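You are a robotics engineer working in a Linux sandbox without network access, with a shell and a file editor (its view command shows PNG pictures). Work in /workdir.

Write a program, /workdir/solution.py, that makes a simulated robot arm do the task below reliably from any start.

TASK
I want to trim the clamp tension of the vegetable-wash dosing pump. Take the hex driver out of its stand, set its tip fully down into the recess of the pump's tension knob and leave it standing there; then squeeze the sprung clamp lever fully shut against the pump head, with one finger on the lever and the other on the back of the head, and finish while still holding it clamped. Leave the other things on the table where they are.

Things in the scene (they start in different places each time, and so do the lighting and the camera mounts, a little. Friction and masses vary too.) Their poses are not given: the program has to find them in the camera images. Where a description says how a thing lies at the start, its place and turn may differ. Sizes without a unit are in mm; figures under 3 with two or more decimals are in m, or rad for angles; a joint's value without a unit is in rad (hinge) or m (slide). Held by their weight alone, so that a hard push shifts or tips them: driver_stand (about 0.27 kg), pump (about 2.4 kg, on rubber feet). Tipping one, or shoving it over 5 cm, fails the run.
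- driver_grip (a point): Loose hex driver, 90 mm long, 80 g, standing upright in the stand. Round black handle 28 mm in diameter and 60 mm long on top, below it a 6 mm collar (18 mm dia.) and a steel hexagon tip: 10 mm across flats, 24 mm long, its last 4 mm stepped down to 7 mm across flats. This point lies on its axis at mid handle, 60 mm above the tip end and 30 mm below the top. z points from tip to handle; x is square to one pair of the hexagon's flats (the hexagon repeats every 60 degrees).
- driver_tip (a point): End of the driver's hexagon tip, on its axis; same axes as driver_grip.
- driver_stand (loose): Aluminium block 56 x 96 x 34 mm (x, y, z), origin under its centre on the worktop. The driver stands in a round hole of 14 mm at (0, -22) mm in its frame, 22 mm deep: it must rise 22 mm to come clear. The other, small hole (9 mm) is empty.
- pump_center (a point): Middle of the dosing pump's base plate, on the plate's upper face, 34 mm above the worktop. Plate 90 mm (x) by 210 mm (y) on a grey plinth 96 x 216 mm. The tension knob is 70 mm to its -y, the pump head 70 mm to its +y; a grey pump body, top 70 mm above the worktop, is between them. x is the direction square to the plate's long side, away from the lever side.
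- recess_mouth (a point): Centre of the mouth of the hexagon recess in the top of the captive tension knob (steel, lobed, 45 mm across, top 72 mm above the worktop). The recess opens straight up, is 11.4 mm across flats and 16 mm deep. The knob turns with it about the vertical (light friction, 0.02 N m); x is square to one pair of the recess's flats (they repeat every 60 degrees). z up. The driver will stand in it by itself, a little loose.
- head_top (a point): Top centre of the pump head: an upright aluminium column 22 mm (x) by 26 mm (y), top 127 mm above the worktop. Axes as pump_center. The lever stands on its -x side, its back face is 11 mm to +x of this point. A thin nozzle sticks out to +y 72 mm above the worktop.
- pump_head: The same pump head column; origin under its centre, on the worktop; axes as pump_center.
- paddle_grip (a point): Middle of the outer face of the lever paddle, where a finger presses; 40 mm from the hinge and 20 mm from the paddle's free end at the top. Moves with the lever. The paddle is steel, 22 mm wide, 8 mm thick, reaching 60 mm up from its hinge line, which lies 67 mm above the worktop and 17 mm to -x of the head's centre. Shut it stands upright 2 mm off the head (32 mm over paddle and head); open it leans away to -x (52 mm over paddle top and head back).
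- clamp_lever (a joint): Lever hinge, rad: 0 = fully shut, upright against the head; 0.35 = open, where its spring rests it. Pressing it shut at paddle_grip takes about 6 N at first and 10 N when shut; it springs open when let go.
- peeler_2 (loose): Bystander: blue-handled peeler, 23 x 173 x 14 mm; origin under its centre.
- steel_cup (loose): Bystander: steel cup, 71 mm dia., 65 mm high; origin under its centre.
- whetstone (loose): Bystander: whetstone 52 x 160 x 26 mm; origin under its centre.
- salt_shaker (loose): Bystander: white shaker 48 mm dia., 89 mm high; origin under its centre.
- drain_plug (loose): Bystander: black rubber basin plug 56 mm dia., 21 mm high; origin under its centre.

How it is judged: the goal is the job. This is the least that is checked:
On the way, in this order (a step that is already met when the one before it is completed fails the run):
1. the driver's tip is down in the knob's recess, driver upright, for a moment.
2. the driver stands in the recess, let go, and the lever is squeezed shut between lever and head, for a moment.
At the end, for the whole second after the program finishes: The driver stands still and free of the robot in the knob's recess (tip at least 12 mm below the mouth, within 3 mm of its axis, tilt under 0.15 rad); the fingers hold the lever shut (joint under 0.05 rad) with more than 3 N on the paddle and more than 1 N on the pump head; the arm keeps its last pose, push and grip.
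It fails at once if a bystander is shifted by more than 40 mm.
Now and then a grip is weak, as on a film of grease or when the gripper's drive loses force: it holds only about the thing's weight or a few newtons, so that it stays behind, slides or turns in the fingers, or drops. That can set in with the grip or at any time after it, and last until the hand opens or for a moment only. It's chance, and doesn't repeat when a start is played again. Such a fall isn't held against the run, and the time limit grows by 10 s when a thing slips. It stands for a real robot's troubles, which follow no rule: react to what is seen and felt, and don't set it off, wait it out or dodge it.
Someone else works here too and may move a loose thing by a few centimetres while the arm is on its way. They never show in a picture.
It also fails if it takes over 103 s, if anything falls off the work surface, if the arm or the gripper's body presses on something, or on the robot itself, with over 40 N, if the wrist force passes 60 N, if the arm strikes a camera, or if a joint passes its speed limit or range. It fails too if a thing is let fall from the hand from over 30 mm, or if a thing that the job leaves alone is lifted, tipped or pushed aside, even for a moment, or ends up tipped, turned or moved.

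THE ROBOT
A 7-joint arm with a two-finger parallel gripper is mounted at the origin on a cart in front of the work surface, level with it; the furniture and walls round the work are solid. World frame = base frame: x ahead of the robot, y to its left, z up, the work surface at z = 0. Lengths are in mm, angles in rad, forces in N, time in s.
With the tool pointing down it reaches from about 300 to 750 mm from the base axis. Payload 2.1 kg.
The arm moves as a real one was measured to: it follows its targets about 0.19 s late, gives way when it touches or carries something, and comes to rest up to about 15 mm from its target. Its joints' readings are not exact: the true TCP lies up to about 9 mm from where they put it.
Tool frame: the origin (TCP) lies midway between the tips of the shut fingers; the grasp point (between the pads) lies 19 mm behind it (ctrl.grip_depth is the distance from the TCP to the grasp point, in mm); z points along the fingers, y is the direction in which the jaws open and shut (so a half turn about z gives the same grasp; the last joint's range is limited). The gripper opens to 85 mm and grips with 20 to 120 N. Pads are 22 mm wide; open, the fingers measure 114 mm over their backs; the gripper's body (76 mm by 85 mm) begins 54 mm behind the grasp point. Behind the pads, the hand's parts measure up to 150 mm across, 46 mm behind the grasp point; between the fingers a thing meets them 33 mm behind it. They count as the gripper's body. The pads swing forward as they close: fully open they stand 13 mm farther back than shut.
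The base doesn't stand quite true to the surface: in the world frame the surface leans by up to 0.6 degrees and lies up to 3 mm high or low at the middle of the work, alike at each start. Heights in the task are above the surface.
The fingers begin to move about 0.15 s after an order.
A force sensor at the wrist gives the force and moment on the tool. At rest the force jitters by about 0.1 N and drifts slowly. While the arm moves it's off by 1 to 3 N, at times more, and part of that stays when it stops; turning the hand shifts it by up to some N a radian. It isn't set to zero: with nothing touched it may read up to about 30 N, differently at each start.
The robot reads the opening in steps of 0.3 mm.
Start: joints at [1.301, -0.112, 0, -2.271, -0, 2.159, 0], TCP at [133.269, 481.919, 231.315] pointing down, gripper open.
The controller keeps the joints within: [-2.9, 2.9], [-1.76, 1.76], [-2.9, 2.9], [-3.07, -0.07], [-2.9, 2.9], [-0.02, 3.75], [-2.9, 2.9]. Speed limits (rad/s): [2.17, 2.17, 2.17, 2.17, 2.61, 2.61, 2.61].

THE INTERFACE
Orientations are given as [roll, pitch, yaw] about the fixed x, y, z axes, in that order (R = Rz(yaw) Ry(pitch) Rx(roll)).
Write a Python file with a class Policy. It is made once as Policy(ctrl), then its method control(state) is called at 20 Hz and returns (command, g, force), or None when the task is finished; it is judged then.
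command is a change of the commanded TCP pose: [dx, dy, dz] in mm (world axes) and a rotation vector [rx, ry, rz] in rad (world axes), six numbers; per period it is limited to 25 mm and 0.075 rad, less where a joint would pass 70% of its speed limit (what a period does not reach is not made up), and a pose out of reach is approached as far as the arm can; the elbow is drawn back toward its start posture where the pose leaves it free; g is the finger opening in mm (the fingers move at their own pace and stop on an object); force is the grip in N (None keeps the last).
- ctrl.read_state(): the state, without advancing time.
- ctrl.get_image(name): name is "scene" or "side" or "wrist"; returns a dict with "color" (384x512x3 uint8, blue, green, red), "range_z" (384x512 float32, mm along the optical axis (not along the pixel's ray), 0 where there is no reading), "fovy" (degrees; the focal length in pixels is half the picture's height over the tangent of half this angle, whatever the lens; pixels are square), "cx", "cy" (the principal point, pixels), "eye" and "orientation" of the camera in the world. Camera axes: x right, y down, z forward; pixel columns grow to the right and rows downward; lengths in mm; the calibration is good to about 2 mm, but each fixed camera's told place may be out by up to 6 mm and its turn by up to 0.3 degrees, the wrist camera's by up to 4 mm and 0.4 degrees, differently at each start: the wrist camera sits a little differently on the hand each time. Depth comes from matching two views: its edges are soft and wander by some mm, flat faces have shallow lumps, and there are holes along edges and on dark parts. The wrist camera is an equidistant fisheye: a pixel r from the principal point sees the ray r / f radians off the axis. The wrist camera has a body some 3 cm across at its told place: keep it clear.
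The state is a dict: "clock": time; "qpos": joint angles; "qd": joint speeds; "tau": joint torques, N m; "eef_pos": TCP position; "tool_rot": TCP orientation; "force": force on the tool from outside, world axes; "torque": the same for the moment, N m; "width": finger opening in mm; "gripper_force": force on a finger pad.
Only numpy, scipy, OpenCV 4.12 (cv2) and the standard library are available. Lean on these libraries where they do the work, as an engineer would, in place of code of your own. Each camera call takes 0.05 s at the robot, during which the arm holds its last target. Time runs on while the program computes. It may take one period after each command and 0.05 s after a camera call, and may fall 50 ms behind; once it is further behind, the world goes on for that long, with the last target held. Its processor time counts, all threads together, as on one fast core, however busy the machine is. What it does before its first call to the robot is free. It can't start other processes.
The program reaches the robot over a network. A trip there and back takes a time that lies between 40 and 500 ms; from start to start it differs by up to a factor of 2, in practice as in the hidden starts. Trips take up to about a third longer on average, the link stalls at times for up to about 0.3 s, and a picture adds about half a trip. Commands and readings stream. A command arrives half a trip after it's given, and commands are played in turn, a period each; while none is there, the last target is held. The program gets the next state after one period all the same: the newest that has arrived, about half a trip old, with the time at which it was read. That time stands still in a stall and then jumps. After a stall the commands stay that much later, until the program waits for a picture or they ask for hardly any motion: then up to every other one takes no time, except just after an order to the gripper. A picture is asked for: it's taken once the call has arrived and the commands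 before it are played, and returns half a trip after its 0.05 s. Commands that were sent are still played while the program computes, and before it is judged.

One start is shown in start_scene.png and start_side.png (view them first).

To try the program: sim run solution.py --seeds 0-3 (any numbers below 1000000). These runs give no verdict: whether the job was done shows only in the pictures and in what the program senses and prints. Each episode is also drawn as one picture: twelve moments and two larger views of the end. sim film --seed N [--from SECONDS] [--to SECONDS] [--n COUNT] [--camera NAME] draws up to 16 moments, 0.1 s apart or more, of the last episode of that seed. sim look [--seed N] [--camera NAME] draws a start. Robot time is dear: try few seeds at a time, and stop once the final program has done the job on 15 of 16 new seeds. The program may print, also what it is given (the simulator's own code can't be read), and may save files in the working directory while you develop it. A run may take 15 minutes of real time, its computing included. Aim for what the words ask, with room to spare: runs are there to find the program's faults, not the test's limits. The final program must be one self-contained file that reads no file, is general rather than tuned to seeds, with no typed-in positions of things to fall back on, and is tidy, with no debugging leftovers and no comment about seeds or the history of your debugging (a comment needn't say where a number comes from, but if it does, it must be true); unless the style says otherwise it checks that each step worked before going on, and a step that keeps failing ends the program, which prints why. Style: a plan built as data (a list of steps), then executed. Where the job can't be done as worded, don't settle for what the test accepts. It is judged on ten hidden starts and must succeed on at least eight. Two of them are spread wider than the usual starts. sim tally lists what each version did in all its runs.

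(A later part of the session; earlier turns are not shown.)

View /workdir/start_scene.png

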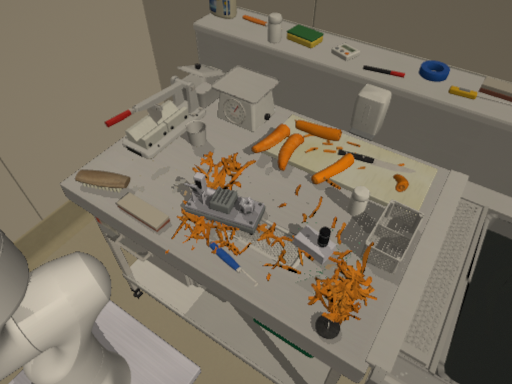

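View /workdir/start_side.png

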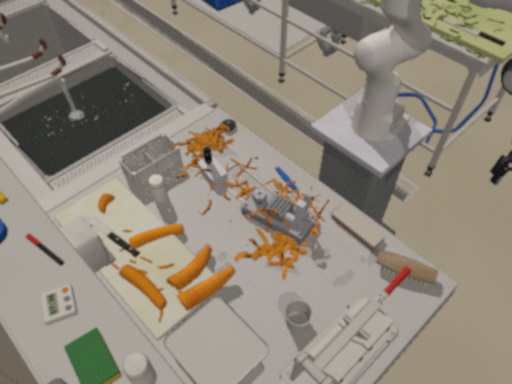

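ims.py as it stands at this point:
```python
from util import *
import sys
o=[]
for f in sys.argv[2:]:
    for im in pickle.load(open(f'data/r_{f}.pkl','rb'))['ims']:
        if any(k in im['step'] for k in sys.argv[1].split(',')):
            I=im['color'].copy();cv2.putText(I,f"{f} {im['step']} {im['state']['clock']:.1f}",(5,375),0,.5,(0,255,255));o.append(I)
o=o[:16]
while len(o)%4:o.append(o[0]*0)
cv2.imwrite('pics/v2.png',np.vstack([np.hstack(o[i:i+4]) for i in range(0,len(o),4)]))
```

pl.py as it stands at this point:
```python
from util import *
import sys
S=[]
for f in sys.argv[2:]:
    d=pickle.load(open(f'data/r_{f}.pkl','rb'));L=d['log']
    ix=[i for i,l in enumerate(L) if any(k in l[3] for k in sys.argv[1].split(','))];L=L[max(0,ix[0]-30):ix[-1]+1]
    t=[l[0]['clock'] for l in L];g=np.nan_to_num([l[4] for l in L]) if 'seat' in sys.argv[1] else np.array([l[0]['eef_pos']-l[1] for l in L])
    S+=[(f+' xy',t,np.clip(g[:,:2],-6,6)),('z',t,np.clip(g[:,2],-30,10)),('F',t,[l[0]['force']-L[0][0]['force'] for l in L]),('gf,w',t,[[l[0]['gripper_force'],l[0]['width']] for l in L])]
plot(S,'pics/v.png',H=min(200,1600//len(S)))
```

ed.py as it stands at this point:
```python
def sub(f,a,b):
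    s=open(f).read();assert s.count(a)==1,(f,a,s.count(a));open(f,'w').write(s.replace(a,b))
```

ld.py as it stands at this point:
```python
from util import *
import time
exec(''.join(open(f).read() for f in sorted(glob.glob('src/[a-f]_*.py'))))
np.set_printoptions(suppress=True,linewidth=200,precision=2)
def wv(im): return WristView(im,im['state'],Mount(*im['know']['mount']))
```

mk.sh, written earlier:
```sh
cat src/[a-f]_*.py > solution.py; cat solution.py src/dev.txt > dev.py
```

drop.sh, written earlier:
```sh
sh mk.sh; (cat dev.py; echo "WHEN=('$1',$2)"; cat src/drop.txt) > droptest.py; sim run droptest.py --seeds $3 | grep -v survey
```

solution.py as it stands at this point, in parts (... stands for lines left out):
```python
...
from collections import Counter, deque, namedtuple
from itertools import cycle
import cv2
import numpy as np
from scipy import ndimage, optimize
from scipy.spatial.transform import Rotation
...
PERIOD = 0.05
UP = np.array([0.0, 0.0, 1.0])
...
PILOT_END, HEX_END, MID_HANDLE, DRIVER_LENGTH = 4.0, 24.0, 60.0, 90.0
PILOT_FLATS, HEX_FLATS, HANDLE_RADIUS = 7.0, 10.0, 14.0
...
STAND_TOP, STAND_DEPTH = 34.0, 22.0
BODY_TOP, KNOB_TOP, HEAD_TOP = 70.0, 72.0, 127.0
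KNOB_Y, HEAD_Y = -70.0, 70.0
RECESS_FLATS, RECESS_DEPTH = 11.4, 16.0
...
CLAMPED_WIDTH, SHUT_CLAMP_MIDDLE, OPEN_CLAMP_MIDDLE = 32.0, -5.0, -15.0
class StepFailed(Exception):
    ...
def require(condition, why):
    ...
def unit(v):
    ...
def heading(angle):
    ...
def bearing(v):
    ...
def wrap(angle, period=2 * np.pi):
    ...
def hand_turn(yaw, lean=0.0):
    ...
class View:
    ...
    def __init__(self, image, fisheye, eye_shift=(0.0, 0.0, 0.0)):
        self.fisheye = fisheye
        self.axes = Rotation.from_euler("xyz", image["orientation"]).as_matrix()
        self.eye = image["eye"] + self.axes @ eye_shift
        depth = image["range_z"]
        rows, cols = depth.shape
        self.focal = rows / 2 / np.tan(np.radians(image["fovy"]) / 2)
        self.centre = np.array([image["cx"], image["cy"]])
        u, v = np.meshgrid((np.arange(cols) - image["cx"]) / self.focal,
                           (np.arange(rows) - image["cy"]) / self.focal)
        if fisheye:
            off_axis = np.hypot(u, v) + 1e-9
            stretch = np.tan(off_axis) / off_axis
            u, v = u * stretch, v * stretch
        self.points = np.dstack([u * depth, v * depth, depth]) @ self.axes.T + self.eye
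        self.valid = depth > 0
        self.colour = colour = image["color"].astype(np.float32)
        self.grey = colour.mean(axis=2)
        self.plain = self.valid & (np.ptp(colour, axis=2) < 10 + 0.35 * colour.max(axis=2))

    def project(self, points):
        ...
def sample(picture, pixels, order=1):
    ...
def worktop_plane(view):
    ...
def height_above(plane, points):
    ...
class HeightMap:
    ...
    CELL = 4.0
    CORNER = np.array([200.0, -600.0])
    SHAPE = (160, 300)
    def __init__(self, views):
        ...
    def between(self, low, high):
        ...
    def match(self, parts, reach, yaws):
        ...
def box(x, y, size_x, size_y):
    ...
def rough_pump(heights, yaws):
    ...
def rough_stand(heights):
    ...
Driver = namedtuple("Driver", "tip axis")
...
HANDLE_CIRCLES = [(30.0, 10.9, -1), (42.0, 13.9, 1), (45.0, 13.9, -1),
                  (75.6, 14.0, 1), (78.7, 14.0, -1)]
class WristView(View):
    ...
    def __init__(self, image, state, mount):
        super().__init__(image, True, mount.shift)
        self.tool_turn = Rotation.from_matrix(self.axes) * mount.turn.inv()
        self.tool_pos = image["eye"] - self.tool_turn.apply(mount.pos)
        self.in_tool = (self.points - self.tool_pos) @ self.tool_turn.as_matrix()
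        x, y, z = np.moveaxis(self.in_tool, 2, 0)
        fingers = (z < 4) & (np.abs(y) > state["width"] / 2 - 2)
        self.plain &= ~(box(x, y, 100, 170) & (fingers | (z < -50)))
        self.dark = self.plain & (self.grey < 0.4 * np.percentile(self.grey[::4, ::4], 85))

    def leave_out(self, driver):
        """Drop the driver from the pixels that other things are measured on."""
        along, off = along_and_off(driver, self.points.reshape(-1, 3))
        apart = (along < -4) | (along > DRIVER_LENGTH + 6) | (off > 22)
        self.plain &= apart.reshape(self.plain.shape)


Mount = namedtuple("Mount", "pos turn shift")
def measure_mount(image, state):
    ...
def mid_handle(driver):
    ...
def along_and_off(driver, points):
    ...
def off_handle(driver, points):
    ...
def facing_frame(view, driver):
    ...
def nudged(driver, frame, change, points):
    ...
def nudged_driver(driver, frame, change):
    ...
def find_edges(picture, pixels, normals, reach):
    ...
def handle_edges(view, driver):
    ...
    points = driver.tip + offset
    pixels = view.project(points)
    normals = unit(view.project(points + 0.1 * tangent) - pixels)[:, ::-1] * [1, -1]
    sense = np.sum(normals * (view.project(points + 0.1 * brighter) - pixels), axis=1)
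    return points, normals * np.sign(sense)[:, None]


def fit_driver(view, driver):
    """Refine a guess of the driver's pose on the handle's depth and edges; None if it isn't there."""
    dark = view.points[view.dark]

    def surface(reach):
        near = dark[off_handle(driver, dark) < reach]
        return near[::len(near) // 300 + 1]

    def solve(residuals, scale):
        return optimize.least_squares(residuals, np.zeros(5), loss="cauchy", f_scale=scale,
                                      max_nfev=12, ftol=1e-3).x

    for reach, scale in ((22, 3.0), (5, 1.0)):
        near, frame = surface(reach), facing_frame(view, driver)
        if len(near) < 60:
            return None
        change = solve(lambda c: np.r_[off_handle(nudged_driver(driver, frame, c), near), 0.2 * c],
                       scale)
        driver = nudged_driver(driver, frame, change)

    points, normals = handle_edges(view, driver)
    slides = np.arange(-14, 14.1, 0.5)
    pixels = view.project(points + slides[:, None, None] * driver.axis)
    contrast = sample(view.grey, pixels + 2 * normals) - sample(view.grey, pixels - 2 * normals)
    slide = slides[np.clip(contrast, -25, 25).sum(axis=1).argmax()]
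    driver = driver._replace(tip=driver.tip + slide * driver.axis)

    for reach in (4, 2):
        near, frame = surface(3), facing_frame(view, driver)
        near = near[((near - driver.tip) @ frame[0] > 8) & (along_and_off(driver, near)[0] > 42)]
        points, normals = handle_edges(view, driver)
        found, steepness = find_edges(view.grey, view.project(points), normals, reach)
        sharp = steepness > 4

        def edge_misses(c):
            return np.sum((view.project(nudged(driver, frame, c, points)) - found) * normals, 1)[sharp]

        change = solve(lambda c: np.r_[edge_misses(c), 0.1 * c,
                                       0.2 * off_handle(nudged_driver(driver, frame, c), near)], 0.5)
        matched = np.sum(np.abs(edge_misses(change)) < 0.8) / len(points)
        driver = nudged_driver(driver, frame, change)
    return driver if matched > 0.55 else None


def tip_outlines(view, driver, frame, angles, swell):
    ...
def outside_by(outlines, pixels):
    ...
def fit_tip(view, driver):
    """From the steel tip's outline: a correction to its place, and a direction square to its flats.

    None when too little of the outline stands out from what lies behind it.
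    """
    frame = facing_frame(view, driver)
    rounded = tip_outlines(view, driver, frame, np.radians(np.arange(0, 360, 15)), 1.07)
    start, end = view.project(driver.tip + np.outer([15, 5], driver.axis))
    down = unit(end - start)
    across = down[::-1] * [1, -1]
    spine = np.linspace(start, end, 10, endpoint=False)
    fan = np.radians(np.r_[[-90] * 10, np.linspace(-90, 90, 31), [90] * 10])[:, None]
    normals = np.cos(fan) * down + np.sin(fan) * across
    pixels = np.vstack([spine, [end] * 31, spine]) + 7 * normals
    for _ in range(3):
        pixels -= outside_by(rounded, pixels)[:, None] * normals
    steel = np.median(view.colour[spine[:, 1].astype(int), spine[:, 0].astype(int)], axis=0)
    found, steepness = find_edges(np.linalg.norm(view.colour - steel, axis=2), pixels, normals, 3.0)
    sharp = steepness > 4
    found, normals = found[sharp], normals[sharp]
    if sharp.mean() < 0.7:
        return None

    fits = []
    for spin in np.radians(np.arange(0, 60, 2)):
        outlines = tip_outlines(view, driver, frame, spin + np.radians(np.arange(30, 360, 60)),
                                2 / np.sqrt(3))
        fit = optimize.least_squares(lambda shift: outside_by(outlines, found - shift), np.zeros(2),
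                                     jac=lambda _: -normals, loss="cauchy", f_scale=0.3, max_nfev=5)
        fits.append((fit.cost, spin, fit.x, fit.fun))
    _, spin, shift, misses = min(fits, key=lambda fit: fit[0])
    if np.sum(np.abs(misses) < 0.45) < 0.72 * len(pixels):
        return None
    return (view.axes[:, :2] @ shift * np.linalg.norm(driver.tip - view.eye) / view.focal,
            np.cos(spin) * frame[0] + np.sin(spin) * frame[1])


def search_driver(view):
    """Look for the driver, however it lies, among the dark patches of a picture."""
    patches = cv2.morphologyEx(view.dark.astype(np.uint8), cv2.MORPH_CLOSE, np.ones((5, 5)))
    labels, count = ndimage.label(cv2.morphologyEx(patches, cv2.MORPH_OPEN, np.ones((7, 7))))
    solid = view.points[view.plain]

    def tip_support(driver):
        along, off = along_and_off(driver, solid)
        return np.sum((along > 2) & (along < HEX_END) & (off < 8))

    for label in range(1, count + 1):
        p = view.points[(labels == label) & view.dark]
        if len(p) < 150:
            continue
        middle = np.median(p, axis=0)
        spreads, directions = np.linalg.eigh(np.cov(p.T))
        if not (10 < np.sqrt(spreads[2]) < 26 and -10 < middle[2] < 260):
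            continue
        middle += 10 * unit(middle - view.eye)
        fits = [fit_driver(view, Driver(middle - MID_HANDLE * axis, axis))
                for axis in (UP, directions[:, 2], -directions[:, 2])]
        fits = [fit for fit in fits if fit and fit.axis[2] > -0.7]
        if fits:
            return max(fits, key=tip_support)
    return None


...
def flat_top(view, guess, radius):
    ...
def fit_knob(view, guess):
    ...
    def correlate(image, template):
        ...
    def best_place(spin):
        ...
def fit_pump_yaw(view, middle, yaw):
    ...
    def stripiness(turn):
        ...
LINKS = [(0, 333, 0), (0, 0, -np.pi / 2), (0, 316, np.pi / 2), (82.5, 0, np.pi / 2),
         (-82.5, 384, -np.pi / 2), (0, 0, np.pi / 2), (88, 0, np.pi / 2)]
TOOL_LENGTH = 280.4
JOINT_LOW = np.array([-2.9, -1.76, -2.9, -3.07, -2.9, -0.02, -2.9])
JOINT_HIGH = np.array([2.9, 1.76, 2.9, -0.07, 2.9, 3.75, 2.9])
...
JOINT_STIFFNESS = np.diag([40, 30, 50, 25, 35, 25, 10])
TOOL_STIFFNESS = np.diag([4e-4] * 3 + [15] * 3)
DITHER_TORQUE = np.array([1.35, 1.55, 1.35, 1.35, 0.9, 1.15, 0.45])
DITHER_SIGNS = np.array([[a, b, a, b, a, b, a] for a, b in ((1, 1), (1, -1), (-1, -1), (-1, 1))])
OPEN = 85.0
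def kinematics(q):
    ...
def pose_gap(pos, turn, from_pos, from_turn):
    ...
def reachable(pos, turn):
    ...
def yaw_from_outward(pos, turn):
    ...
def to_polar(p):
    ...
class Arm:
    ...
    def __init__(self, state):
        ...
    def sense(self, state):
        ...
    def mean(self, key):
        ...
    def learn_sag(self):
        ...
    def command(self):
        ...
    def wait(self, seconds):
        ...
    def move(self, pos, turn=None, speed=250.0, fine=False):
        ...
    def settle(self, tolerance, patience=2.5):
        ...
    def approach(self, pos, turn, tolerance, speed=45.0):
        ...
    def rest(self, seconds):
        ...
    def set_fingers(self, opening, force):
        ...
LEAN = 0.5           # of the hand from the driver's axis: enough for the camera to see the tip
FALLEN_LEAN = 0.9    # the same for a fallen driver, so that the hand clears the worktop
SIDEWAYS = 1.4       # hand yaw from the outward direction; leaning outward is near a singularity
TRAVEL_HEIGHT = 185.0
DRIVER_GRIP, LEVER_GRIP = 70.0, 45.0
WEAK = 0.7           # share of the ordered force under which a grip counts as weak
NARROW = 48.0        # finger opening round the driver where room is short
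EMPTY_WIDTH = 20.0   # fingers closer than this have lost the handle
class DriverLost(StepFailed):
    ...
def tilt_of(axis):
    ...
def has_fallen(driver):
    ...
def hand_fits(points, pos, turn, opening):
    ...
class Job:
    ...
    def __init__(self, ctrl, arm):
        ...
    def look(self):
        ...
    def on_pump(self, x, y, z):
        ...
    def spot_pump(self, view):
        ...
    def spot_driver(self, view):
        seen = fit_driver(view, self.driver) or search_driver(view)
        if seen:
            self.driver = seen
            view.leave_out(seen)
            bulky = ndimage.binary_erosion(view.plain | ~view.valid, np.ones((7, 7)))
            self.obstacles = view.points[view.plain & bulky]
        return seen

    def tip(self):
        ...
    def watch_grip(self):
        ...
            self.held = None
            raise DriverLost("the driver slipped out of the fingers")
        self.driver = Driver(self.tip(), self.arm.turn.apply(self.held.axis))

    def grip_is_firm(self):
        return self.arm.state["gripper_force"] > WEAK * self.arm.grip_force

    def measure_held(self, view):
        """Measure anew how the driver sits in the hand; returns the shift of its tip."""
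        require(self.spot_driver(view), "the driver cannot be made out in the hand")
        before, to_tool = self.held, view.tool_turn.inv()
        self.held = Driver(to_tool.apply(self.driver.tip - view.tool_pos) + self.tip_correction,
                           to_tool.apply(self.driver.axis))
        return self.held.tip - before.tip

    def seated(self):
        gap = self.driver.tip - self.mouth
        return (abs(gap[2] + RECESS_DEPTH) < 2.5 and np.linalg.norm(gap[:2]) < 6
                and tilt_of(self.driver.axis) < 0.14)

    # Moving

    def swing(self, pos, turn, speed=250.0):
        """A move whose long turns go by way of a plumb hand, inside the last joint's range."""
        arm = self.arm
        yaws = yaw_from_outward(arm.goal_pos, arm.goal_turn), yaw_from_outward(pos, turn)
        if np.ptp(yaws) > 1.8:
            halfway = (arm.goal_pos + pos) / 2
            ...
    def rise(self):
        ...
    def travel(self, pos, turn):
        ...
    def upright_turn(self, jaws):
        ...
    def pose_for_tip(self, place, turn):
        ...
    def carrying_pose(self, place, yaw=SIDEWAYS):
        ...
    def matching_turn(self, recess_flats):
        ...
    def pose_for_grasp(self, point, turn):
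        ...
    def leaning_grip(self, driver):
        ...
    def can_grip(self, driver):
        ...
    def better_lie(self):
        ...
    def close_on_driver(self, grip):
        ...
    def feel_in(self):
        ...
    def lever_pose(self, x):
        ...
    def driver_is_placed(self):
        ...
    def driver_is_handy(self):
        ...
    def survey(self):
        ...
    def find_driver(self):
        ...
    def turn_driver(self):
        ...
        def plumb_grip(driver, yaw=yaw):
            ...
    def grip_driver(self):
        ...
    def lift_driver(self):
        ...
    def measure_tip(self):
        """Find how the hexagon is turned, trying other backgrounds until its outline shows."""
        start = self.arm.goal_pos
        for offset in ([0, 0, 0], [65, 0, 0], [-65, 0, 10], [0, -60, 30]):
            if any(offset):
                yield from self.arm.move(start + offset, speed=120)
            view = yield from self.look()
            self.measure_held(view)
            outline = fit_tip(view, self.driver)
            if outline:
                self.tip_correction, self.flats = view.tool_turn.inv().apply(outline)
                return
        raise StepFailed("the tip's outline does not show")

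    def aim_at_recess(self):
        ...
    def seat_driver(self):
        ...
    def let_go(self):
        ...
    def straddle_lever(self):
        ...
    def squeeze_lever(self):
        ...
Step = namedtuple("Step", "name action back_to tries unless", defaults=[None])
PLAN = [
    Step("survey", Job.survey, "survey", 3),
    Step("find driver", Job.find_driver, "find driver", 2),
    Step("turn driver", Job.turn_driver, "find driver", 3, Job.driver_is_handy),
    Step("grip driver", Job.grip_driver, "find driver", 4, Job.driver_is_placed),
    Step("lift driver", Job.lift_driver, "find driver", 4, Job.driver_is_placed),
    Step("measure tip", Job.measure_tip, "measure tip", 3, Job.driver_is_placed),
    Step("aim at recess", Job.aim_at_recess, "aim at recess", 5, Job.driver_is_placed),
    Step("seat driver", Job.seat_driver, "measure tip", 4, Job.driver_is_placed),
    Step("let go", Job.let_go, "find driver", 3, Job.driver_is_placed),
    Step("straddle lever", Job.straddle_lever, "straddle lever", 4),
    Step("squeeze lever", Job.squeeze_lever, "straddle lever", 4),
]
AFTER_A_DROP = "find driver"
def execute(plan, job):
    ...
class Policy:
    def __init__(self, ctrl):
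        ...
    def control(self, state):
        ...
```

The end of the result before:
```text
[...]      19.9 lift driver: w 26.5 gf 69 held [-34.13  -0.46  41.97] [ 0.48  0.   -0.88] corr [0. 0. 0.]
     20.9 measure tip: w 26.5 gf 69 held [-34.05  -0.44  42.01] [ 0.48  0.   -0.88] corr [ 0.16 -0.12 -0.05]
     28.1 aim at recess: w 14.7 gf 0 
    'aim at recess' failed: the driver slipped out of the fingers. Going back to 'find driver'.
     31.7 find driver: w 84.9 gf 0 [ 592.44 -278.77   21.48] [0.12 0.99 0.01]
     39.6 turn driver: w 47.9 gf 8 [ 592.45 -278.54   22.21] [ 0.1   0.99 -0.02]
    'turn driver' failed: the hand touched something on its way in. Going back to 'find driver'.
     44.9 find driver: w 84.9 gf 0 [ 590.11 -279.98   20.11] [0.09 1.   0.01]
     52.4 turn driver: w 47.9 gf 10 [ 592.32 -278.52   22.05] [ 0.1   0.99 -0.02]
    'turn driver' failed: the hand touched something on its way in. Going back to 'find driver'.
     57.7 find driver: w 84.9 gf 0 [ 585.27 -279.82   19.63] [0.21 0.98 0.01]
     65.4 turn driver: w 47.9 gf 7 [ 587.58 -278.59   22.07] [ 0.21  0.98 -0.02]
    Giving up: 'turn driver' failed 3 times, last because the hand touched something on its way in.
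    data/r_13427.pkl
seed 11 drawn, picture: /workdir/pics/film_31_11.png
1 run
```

```bash
cd /workdir; wc -l src/*; grep -o "^\s*def [a-z_]*" solution.py | sort | uniq -d; python3 ims.py turn,find 13427; python3 pl.py turn 13427; sim film --seed 11 --from 36 --to 40 --n 8 --camera wrist
```

View /workdir/pics/v2.png

```text
   63 src/a_head.py
  136 src/b_view.py
  237 src/c_driver.py
   72 src/d_pump.py
   36 src/dev.txt
    9 src/drop.txt
  170 src/e_arm.py
  471 src/f_job.py
   42 src/probe3.txt
 1236 total
    def __init__
picture: /workdir/pics/part_0_11.png
```

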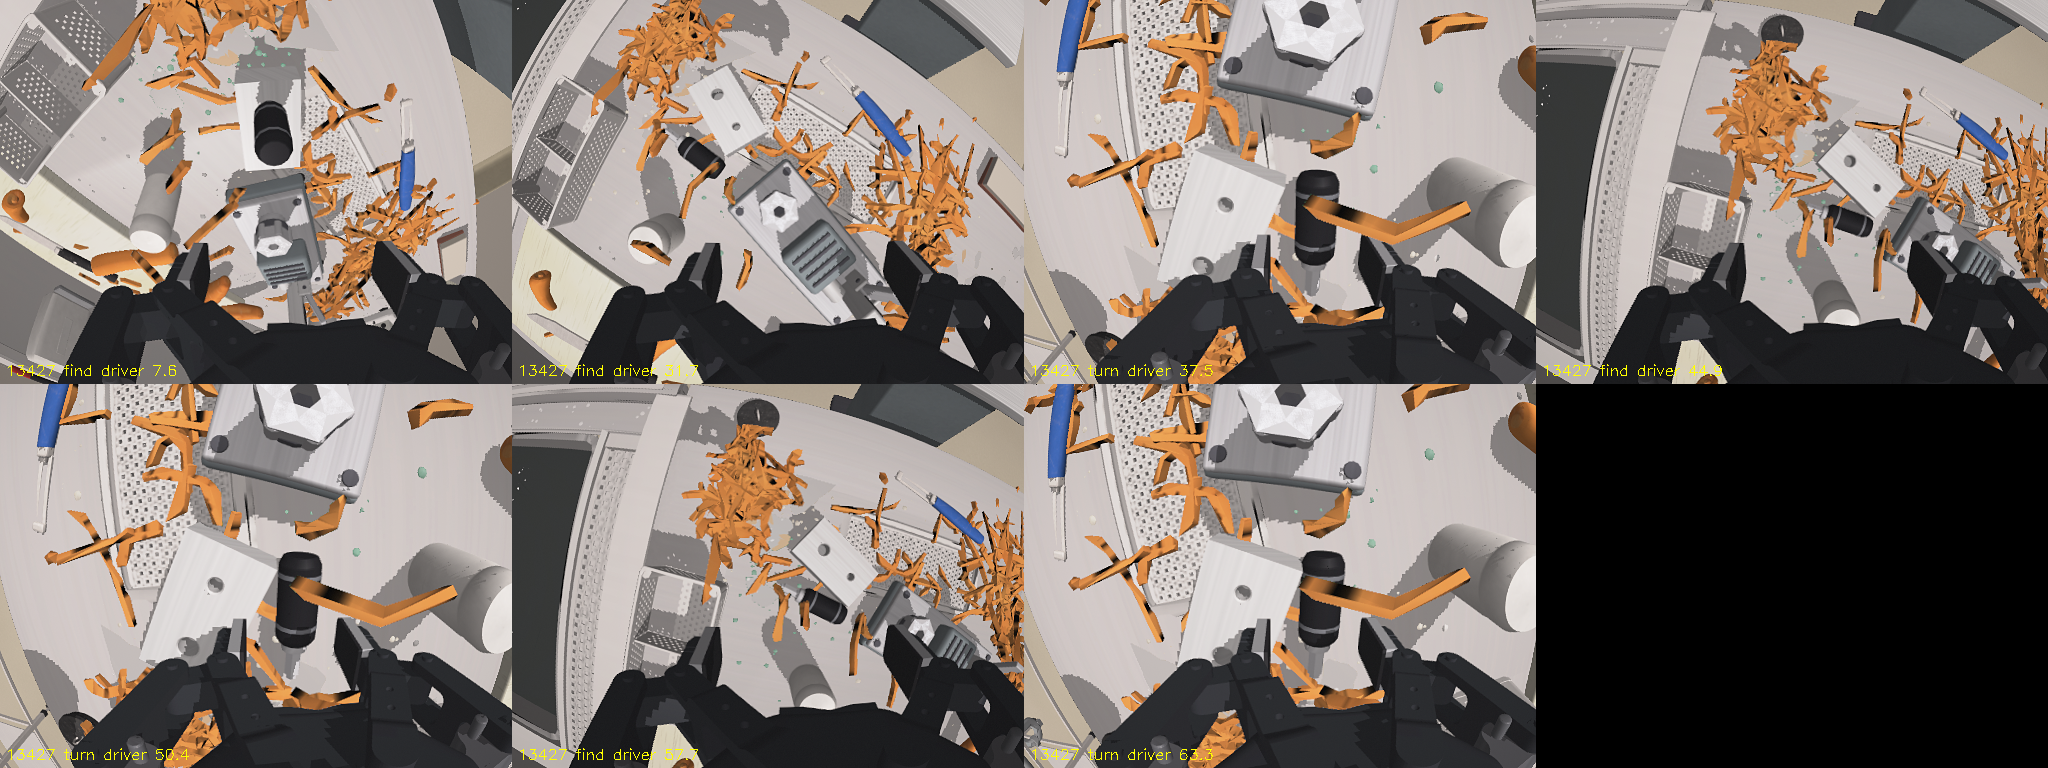

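```bash
cd /workdir; sh drop.sh "aim at recess" 14 10; sim run solution.py --seeds 100-107
```

```text
seed 10: ran (91.22 s, 2.95 s of it while the program computed)
  peaks (forces smoothed over 0.04 s; joint_speed as a share of its limit): {'wrist_N': 12.16, 'joint_speed': 0.54}
  printed:
      6.9 find driver: w 84.9 gf 0 [ 556.66 -213.54   19.68] [-0.    0.04  1.  ]
     14.8 grip driver: w 26.2 gf 69 held [-34.39  -0.54  42.14] [ 0.48  0.   -0.88] corr [0. 0. 0.]
     18.1 lift driver: w 26.2 gf 69 held [-34.45  -0.04  42.06] [ 0.48 -0.   -0.88] corr [0. 0. 0.]
     19.0 measure tip: w 26.2 gf 69 held [-34.36   0.07  42.02] [ 0.48 -0.   -0.88] corr [-0.04 -0.17  0.01]
     21.3 aim at recess: w 0.0 gf 0 
    'aim at recess' failed: the driver slipped out of the fingers. Going back to 'find driver'.
     24.2 find driver: w 84.9 gf 0 [ 624.58 -163.15   21.43] [ 0.28 -0.96  0.05]
     45.5 turn driver: w 47.9 gf 0 [ 697.46 -283.19   23.25] [-0.08  1.   -0.  ]
     53.7 grip driver: w 25.4 gf 69 held [-44.66  -2.19  29.24] [ 0.79  0.02 -0.61] corr [0. 0. 0.]
     59.9 lift driver: w 25.4 gf 69 held [-45.16   0.06  29.16] [ 0.79  0.   -0.61] corr [0. 0. 0.]
     60.8 measure tip: w 25.4 gf 69 held [-45.68   0.41  28.87] [ 0.8  -0.   -0.61] corr [-0.18 -0.49  0.05]
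     68.8 aim at recess: w 25.4 gf 69 held [-45.78  -0.15  28.95] [ 0.8  -0.   -0.61] corr [-0.18 -0.49  0.05]
     75.8 seat driver: w 25.4 gf 70 gap [  0.27   0.41 -15.64] tilt 0.003
    The driver stands 15.3 mm deep in the recess, 0.04 rad from upright.
     79.4 let go: w 84.9 gf 0 gap [ -0.19  -1.68 -15.27] tilt 0.043
     86.9 straddle lever: w 84.9 gf 0 yaw -0.236 vs -0.249 F [ 2.17 10.72  6.57]
    The lever is held shut: fingers 30.7 mm apart, pressing with 49 N.
     89.5 squeeze lever: w 30.7 gf 49 yaw -0.236 vs -0.249 F [0.4  9.86 9.73]
    Done.
    data/r_13889.pkl
seed 10 drawn, picture: /workdir/pics/film_32_10.png
1 run
seed 100: ran (38.76 s, 3.16 s of it while the program computed)
  peaks (forces smoothed over 0.04 s; joint_speed as a share of its limit): {'wrist_N': 5.9, 'joint_speed': 0.4}
  printed:
    'seat driver' failed: the driver cannot be made out in the hand. Going back to 'measure tip'.
    'measure tip' failed: the driver cannot be made out in the hand. Going back to 'measure tip'.
    'measure tip' failed: the driver cannot be made out in the hand. Going back to 'measure tip'.
    Giving up: 'measure tip' failed 3 times, last because the driver cannot be made out in the hand.
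seed 101: ran (55.37 s, 2.27 s of it while the program computed)
  peaks (forces smoothed over 0.04 s; joint_speed as a share of its limit): {'wrist_N': 12.91, 'joint_speed': 0.41}
  printed:
    The driver stands 15.2 mm deep in the recess, 0.02 rad from upright.
    The lever is held shut: fingers 30.7 mm apart, pressing with 49 N.
    Done.
seed 102: ran (47.53 s, 2.17 s of it while the program computed)
  peaks (forces smoothed over 0.04 s; joint_speed as a share of its limit): {'wrist_N': 12.0, 'joint_speed': 0.42}; upsets: ['pump was moved 26 mm at 5.0 s']
  printed:
    The driver stands 15.6 mm deep in the recess, 0.04 rad from upright.
    The lever is held shut: fingers 30.7 mm apart, pressing with 49 N.
    Done.
seed 103: ran (52.51 s, 2.18 s of it while the program computed)
  peaks (forces smoothed over 0.04 s; joint_speed as a share of its limit): {'wrist_N': 12.03, 'joint_speed': 0.39}; upsets: ['pump was moved 18 mm at 5.3 s']
  printed:
    The driver stands 15.1 mm deep in the recess, 0.03 rad from upright.
    The lever is held shut: fingers 30.7 mm apart, pressing with 48 N.
    Done.
seed 104: ran (52.38 s, 1.88 s of it while the program computed)
  peaks (forces smoothed over 0.04 s; joint_speed as a share of its limit): {'wrist_N': 11.84, 'joint_speed': 0.61}
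  printed:
    The driver stands 15.4 mm deep in the recess, 0.04 rad from upright.
    The lever is held shut: fingers 30.7 mm apart, pressing with 49 N.
    Done.
seed 105: ran (52.23 s, 2.41 s of it while the program computed)
  peaks (forces smoothed over 0.04 s; joint_speed as a share of its limit): {'wrist_N': 12.33, 'joint_speed': 0.41}; upsets: ['pump was moved 29 mm at 23.6 s']
  printed:
    The driver stands 15.5 mm deep in the recess, 0.04 rad from upright.
    The lever is held shut: fingers 30.7 mm apart, pressing with 49 N.
    Done.
seed 106: ran (55.82 s, 2.62 s of it while the program computed)
  peaks (forces smoothed over 0.04 s; joint_speed as a share of its limit): {'wrist_N': 12.73, 'joint_speed': 0.58}
  printed:
    The driver stands 15.4 mm deep in the recess, 0.05 rad from upright.
    The lever is held shut: fingers 30.7 mm apart, pressing with 47 N.
    Done.
seed 107: ran (53.46 s, 1.97 s of it while the program computed)
  peaks (forces smoothed over 0.04 s; joint_speed as a share of its limit): {'wrist_N': 13.25, 'joint_speed': 0.39}
  printed:
    The driver stands 15.6 mm deep in the recess, 0.05 rad from upright.
    The lever is held shut: fingers 30.7 mm apart, pressing with 49 N.
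    Done.
seed 100 drawn, picture: /workdir/pics/film_40_100.png
seed 101 drawn, picture: /workdir/pics/film_40_101.png
seed 102 drawn, picture: /workdir/pics/film_40_102.png
seed 103 drawn, picture: /workdir/pics/film_40_103.png
seed 104 drawn, picture: /workdir/pics/film_40_104.png
seed 105 drawn, picture: /workdir/pics/film_40_105.png
seed 106 drawn, picture: /workdir/pics/film_40_106.png
seed 107 drawn, picture: /workdir/pics/film_40_107.png
8 run
```

View /workdir/pics/film_40_100.png

```bash
cd /workdir; sim run dev.py --seeds 100
```

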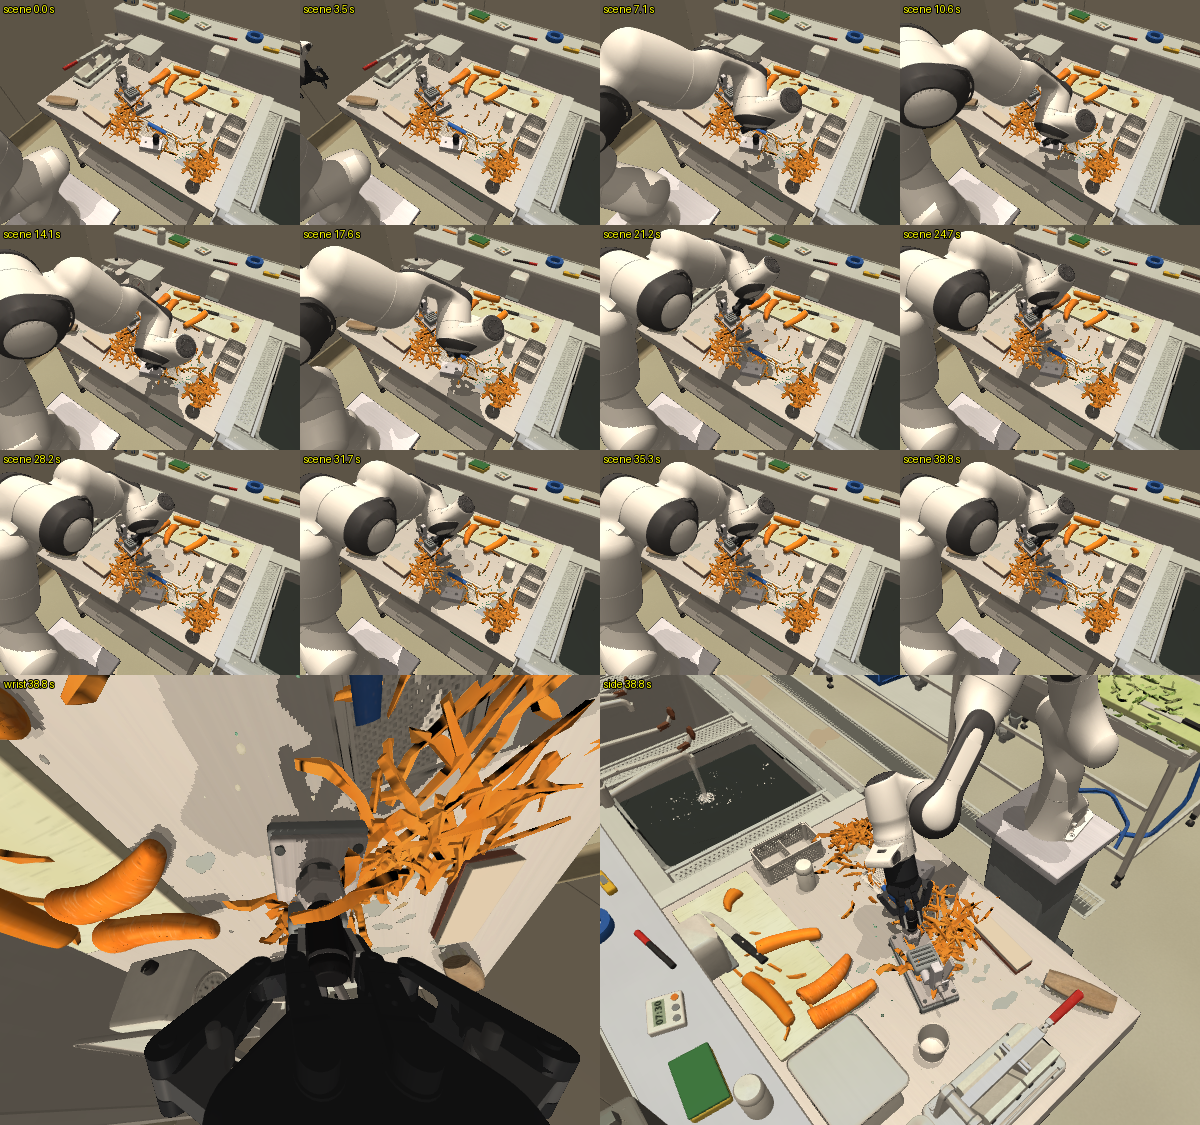

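```text
seed 100: ran (38.65 s, 3.24 s of it while the program computed)
  peaks (forces smoothed over 0.04 s; joint_speed as a share of its limit): {'wrist_N': 4.58, 'joint_speed': 0.4}
  printed:
      2.3 survey: w 85.4 gf 0 
      6.1 find driver: w 84.9 gf 0 [ 452.88 -137.15   17.47] [-0.    0.04  1.  ]
     13.8 grip driver: w 26.5 gf 69 held [-33.24  -0.64  40.05] [ 0.48 -0.   -0.88] corr [0. 0. 0.]
     17.1 lift driver: w 26.5 gf 69 held [-33.03  -0.07  40.33] [ 0.48 -0.   -0.88] corr [0. 0. 0.]
     17.8 measure tip: w 26.5 gf 69 held [-33.04  -0.06  40.37] [ 0.48  0.   -0.88] corr [ 0.22 -0.35 -0.06]
     26.5 aim at recess: w 26.5 gf 69 held [-32.79  -0.48  40.31] [ 0.48  0.   -0.88] corr [ 0.22 -0.35 -0.06]
     33.7 seat driver: w 26.2 gf 69 gap [  0.18   0.11 -15.66] tilt 0.005
    'seat driver' failed: the driver cannot be made out in the hand. Going back to 'measure tip'.
     34.8 measure tip: w 26.2 gf 69 held [-32.79  -0.48  40.31] [ 0.48  0.   -0.88] corr [ 0.22 -0.35 -0.06]
    'measure tip' failed: the driver cannot be made out in the hand. Going back to 'measure tip'.
     35.8 measure tip: w 26.2 gf 69 held [-32.79  -0.48  40.31] [ 0.48  0.   -0.88] corr [ 0.22 -0.35 -0.06]
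    'measure tip' failed: the driver cannot be made out in the hand. Going back to 'measure tip'.
     36.8 measure tip: w 26.2 gf 69 held [-32.79  -0.48  40.31] [ 0.48  0.   -0.88] corr [ 0.22 -0.35 -0.06]
    Giving up: 'measure tip' failed 3 times, last because the driver cannot be made out in the hand.
    data/r_6915.pkl
seed 100 drawn, picture: /workdir/pics/film_41_100.png
1 run
```

```bash
cd /workdir; cp solution.py old.py; python3 - <<'E'
from ed import sub
sub('src/b_view.py','''        self.plain = self.valid & (np.ptp(colour, axis=2) < 10 + 0.35 * colour.max(axis=2))
''','''        # Pump, stand and driver are grey or black; vivid pixels are peelings and other clutter.
        self.vivid = np.ptp(colour, axis=2) > 10 + 0.35 * colour.max(axis=2)
        self.plain = self.valid & ~self.vivid
''')
f='src/c_driver.py'
sub(f,'''        self.dark = self.plain & (self.grey < 0.4 * np.percentile(self.grey[::4, ::4], 85))
''','''        self.dark = self.plain & (self.grey < 0.4 * np.percentile(self.grey[::4, ::4], 85))
        clutter_range = np.where(self.vivid & self.valid,
                                 np.linalg.norm(self.points - self.eye, axis=2), 1e4)
        self.clutter_range = cv2.erode(clutter_range, np.ones((7, 7)))

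    def in_clear(self, points):
        """Which of the points have no clutter in front of them."""
        ranges = np.linalg.norm(points - self.eye, axis=-1)
        return sample(self.clutter_range, self.project(points), order=0) > ranges
''')
sub(f,'''    pixels = view.project(points + slides[:, None, None] * driver.axis)
''','''    points = points + slides[:, None, None] * driver.axis
    pixels = view.project(points)
''')
sub(f,'np.clip(contrast, -25, 25).sum(axis=1).argmax()','np.sum(np.clip(contrast, -25, 25) * view.in_clear(points), axis=1).argmax()')
sub(f,'''reach)
        sharp = steepness > 4
''','''reach)
        clear = view.in_clear(points)
        sharp = clear & (steepness > 4)
''')
sub(f,' < 0.8) / len(points)',' < 0.8)')
sub(f,'if matched > 0.55 else','if matched > max(0.55 * clear.sum(), 0.3 * len(points)) else')
f='src/f_job.py'
sub(f,'''        """Measure anew how the driver sits in the hand; returns the shift of its tip."""
        require(self.spot_driver(view), "the driver cannot be made out in the hand")
''','''        """Measure anew how the driver sits in the hand; returns the shift of its tip.

        While clutter hides the handle the last measure stands: the fingers still feel it.
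        """
        if not self.spot_driver(view):
            view.leave_out(self.driver)
            return np.zeros(3)
''')
E
cat > v.py <<'E'
from ld import *
O={};exec(open('old.py').read(),O)
rng=np.random.default_rng(0);C=Counter();errs=[]
for f in sorted(glob.glob('data/r_*')):
    d=pickle.load(open(f,'rb'))
    for im in d['ims'][1:]:
        if 'lever' in im['step']: continue
        v=wv(im);k=im['know'];g=Driver(*k['driver'])
        if k['held']: h=Driver(*k['held']);g=Driver(v.tool_pos+v.tool_turn.apply(h.tip),v.tool_turn.apply(h.axis))
        a=O['fit_driver'](v,g) or O['search_driver'](v);b=fit_driver(v,g) or search_driver(v)
        if not(a and b and np.linalg.norm(a.tip-b.tip)<1): print(f,im['step'],a and a.tip,b and b.tip,g.tip);continue
        C['same']+=1
        if not k['held'] and 'grip' not in im['step'] and 'let' not in im['step']: continue
        c=v.project(a.tip+a.axis*rng.uniform(25,80));t=rng.uniform(0,np.pi);e=np.array([np.cos(t),np.sin(t)])*150
        m=cv2.line(np.zeros((384,512),np.uint8),tuple((c-e).astype(int).tolist()),tuple((c+e).astype(int).tolist()),1,int(rng.uniform(10,24)))>0
        i2=dict(im);i2['color']=im['color'].copy();i2['color'][m]=(50,140,230);i2['range_z']=np.where(m,95,im['range_z'])
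        r=fit_driver(wv(i2),g)
        if r: errs.append(np.linalg.norm(r.tip-a.tip))
        C['occl_ok' if r else 'occl_none']+=1
print(C,np.percentile(errs,[50,90,98,100]))
E
python3 -W ignore v.py
```

```text
data/r_13889.pkl aim at recess None None [642.95 -80.76 106.79]
data/r_13889.pkl find driver [ 624.58 -163.15   21.43] [ 625.62 -162.68   22.38] [ 618.49 -122.21  107.47]
data/r_15602.pkl find driver None None [ 551.25 -173.35   62.5 ]
data/r_16994.pkl find driver [ 649.16 -337.65   29.59] [ 648.87 -337.63   28.54] [595.04 -54.49  96.2 ]
data/r_6915.pkl seat driver None [618.61  65.31  62.7 ] [616.48  65.2   62.73]
data/r_6915.pkl measure tip None [618.65  65.28  62.73] [616.48  65.2   62.73]
data/r_6915.pkl measure tip None [618.56  65.01  62.71] [616.48  65.2   62.73]
data/r_6915.pkl measure tip None [618.69  65.27  62.74] [616.48  65.2   62.73]
Counter({'same': 145, 'occl_ok': 116, 'occl_none': 2}) [0.34 0.84 2.36 2.59]
```

```bash
cd /workdir; python3 - <<'E'
f='src/f_job.py'
s=open(f).read()
a=s.index('    def measure_held');b=s.index('    def seated')
s=s[:a]+'''    def measure_held(self, view):
        """Measure anew how the driver sits in the hand; returns the shift of its tip.

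        While clutter hides some of the handle the last measure stands, unless it is plainly wrong.
        """
        if not self.spot_driver(view):
            view.leave_out(self.driver)
            return np.zeros(3)
        tip, axis = view.tool_turn.inv().apply([self.driver.tip - view.tool_pos, self.driver.axis])
        shift = tip + self.tip_correction - self.held.tip
        in_clear = view.in_clear(handle_edges(view, self.driver)[0]).mean()
        if in_clear > 0.85 or np.linalg.norm(shift) > 3:
            self.held = Driver(self.held.tip + shift, axis)
        return shift

'''+s[b:]
open(f,'w').write(s)
from ed import sub
sub(f,'''                self.tip_correction, self.flats = view.tool_turn.inv().apply(outline)
''','''                self.tip_correction, self.flats, tip, axis = view.tool_turn.inv().apply(
                    [*outline, self.driver.tip - view.tool_pos, self.driver.axis])
                self.held = Driver(tip + self.tip_correction, axis)
''')
E
sh mk.sh; sim run solution.py --seeds 100 | grep -v drawn;  sim run solution.py --seeds 200-207 | grep -v printed
```

```text
seed 100: ran (47.75 s, 2.24 s of it while the program computed)
  peaks (forces smoothed over 0.04 s; joint_speed as a share of its limit): {'wrist_N': 13.0, 'joint_speed': 0.5}
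  printed:
    The driver stands 15.8 mm deep in the recess, 0.06 rad from upright.
    The lever is held shut: fingers 30.7 mm apart, pressing with 49 N.
    Done.
1 run
seed 200: ran (49.48 s, 2.33 s of it while the program computed)
  peaks (forces smoothed over 0.04 s; joint_speed as a share of its limit): {'wrist_N': 12.7, 'joint_speed': 0.4}
    The driver stands 15.5 mm deep in the recess, 0.03 rad from upright.
    The lever is held shut: fingers 30.7 mm apart, pressing with 49 N.
    Done.
seed 201: ran (52.21 s, 2.35 s of it while the program computed)
  peaks (forces smoothed over 0.04 s; joint_speed as a share of its limit): {'wrist_N': 13.2, 'joint_speed': 0.45}
    The driver stands 15.5 mm deep in the recess, 0.04 rad from upright.
    The lever is held shut: fingers 30.7 mm apart, pressing with 50 N.
    Done.
seed 202: ran (53.21 s, 2.15 s of it while the program computed)
  peaks (forces smoothed over 0.04 s; joint_speed as a share of its limit): {'wrist_N': 12.3, 'joint_speed': 0.41}
    The driver stands 15.3 mm deep in the recess, 0.02 rad from upright.
    The lever is held shut: fingers 30.7 mm apart, pressing with 48 N.
    Done.
seed 203: ran (53.69 s, 2.23 s of it while the program computed)
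  peaks (forces smoothed over 0.04 s; joint_speed as a share of its limit): {'wrist_N': 11.55, 'joint_speed': 0.56}; upsets: ['pump was moved 23 mm at 22.9 s']
    The driver stands 15.7 mm deep in the recess, 0.05 rad from upright.
    The lever is held shut: fingers 30.7 mm apart, pressing with 49 N.
    Done.
seed 204: ran (51.33 s, 2.19 s of it while the program computed)
  peaks (forces smoothed over 0.04 s; joint_speed as a share of its limit): {'wrist_N': 12.34, 'joint_speed': 0.42}
    The driver stands 15.4 mm deep in the recess, 0.03 rad from upright.
    The lever is held shut: fingers 30.7 mm apart, pressing with 49 N.
    Done.
seed 205: ran (51.28 s, 2.23 s of it while the program computed)
  peaks (forces smoothed over 0.04 s; joint_speed as a share of its limit): {'wrist_N': 12.19, 'joint_speed': 0.42}; upsets: ['pump was moved 21 mm at 5.3 s']
    The driver stands 15.5 mm deep in the recess, 0.03 rad from upright.
    The lever is held shut: fingers 30.7 mm apart, pressing with 49 N.
    Done.
seed 206: ran (51.48 s, 2.13 s of it while the program computed)
  peaks (forces smoothed over 0.04 s; joint_speed as a share of its limit): {'wrist_N': 13.09, 'joint_speed': 0.43}; upsets: ['pump was moved 22 mm at 21.5 s']
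    The driver stands 15.5 mm deep in the recess, 0.07 rad from upright.
    The lever is held shut: fingers 30.7 mm apart, pressing with 49 N.
    Done.
seed 207: ran (53.04 s, 2.23 s of it while the program computed)
  peaks (forces smoothed over 0.04 s; joint_speed as a share of its limit): {'wrist_N': 13.11, 'joint_speed': 0.49}; upsets: ['pump was moved 16 mm at 5.4 s']
    The driver stands 15.8 mm deep in the recess, 0.03 rad from upright.
    The lever is held shut: fingers 30.7 mm apart, pressing with 49 N.
    Done.
seed 200 drawn, picture: /workdir/pics/film_50_200.png
seed 201 drawn, picture: /workdir/pics/film_50_201.png
seed 202 drawn, picture: /workdir/pics/film_50_202.png
seed 203 drawn, picture: /workdir/pics/film_50_203.png
seed 204 drawn, picture: /workdir/pics/film_50_204.png
seed 205 drawn, picture: /workdir/pics/film_50_205.png
seed 206 drawn, picture: /workdir/pics/film_50_206.png
seed 207 drawn, picture: /workdir/pics/film_50_207.png
8 run
```

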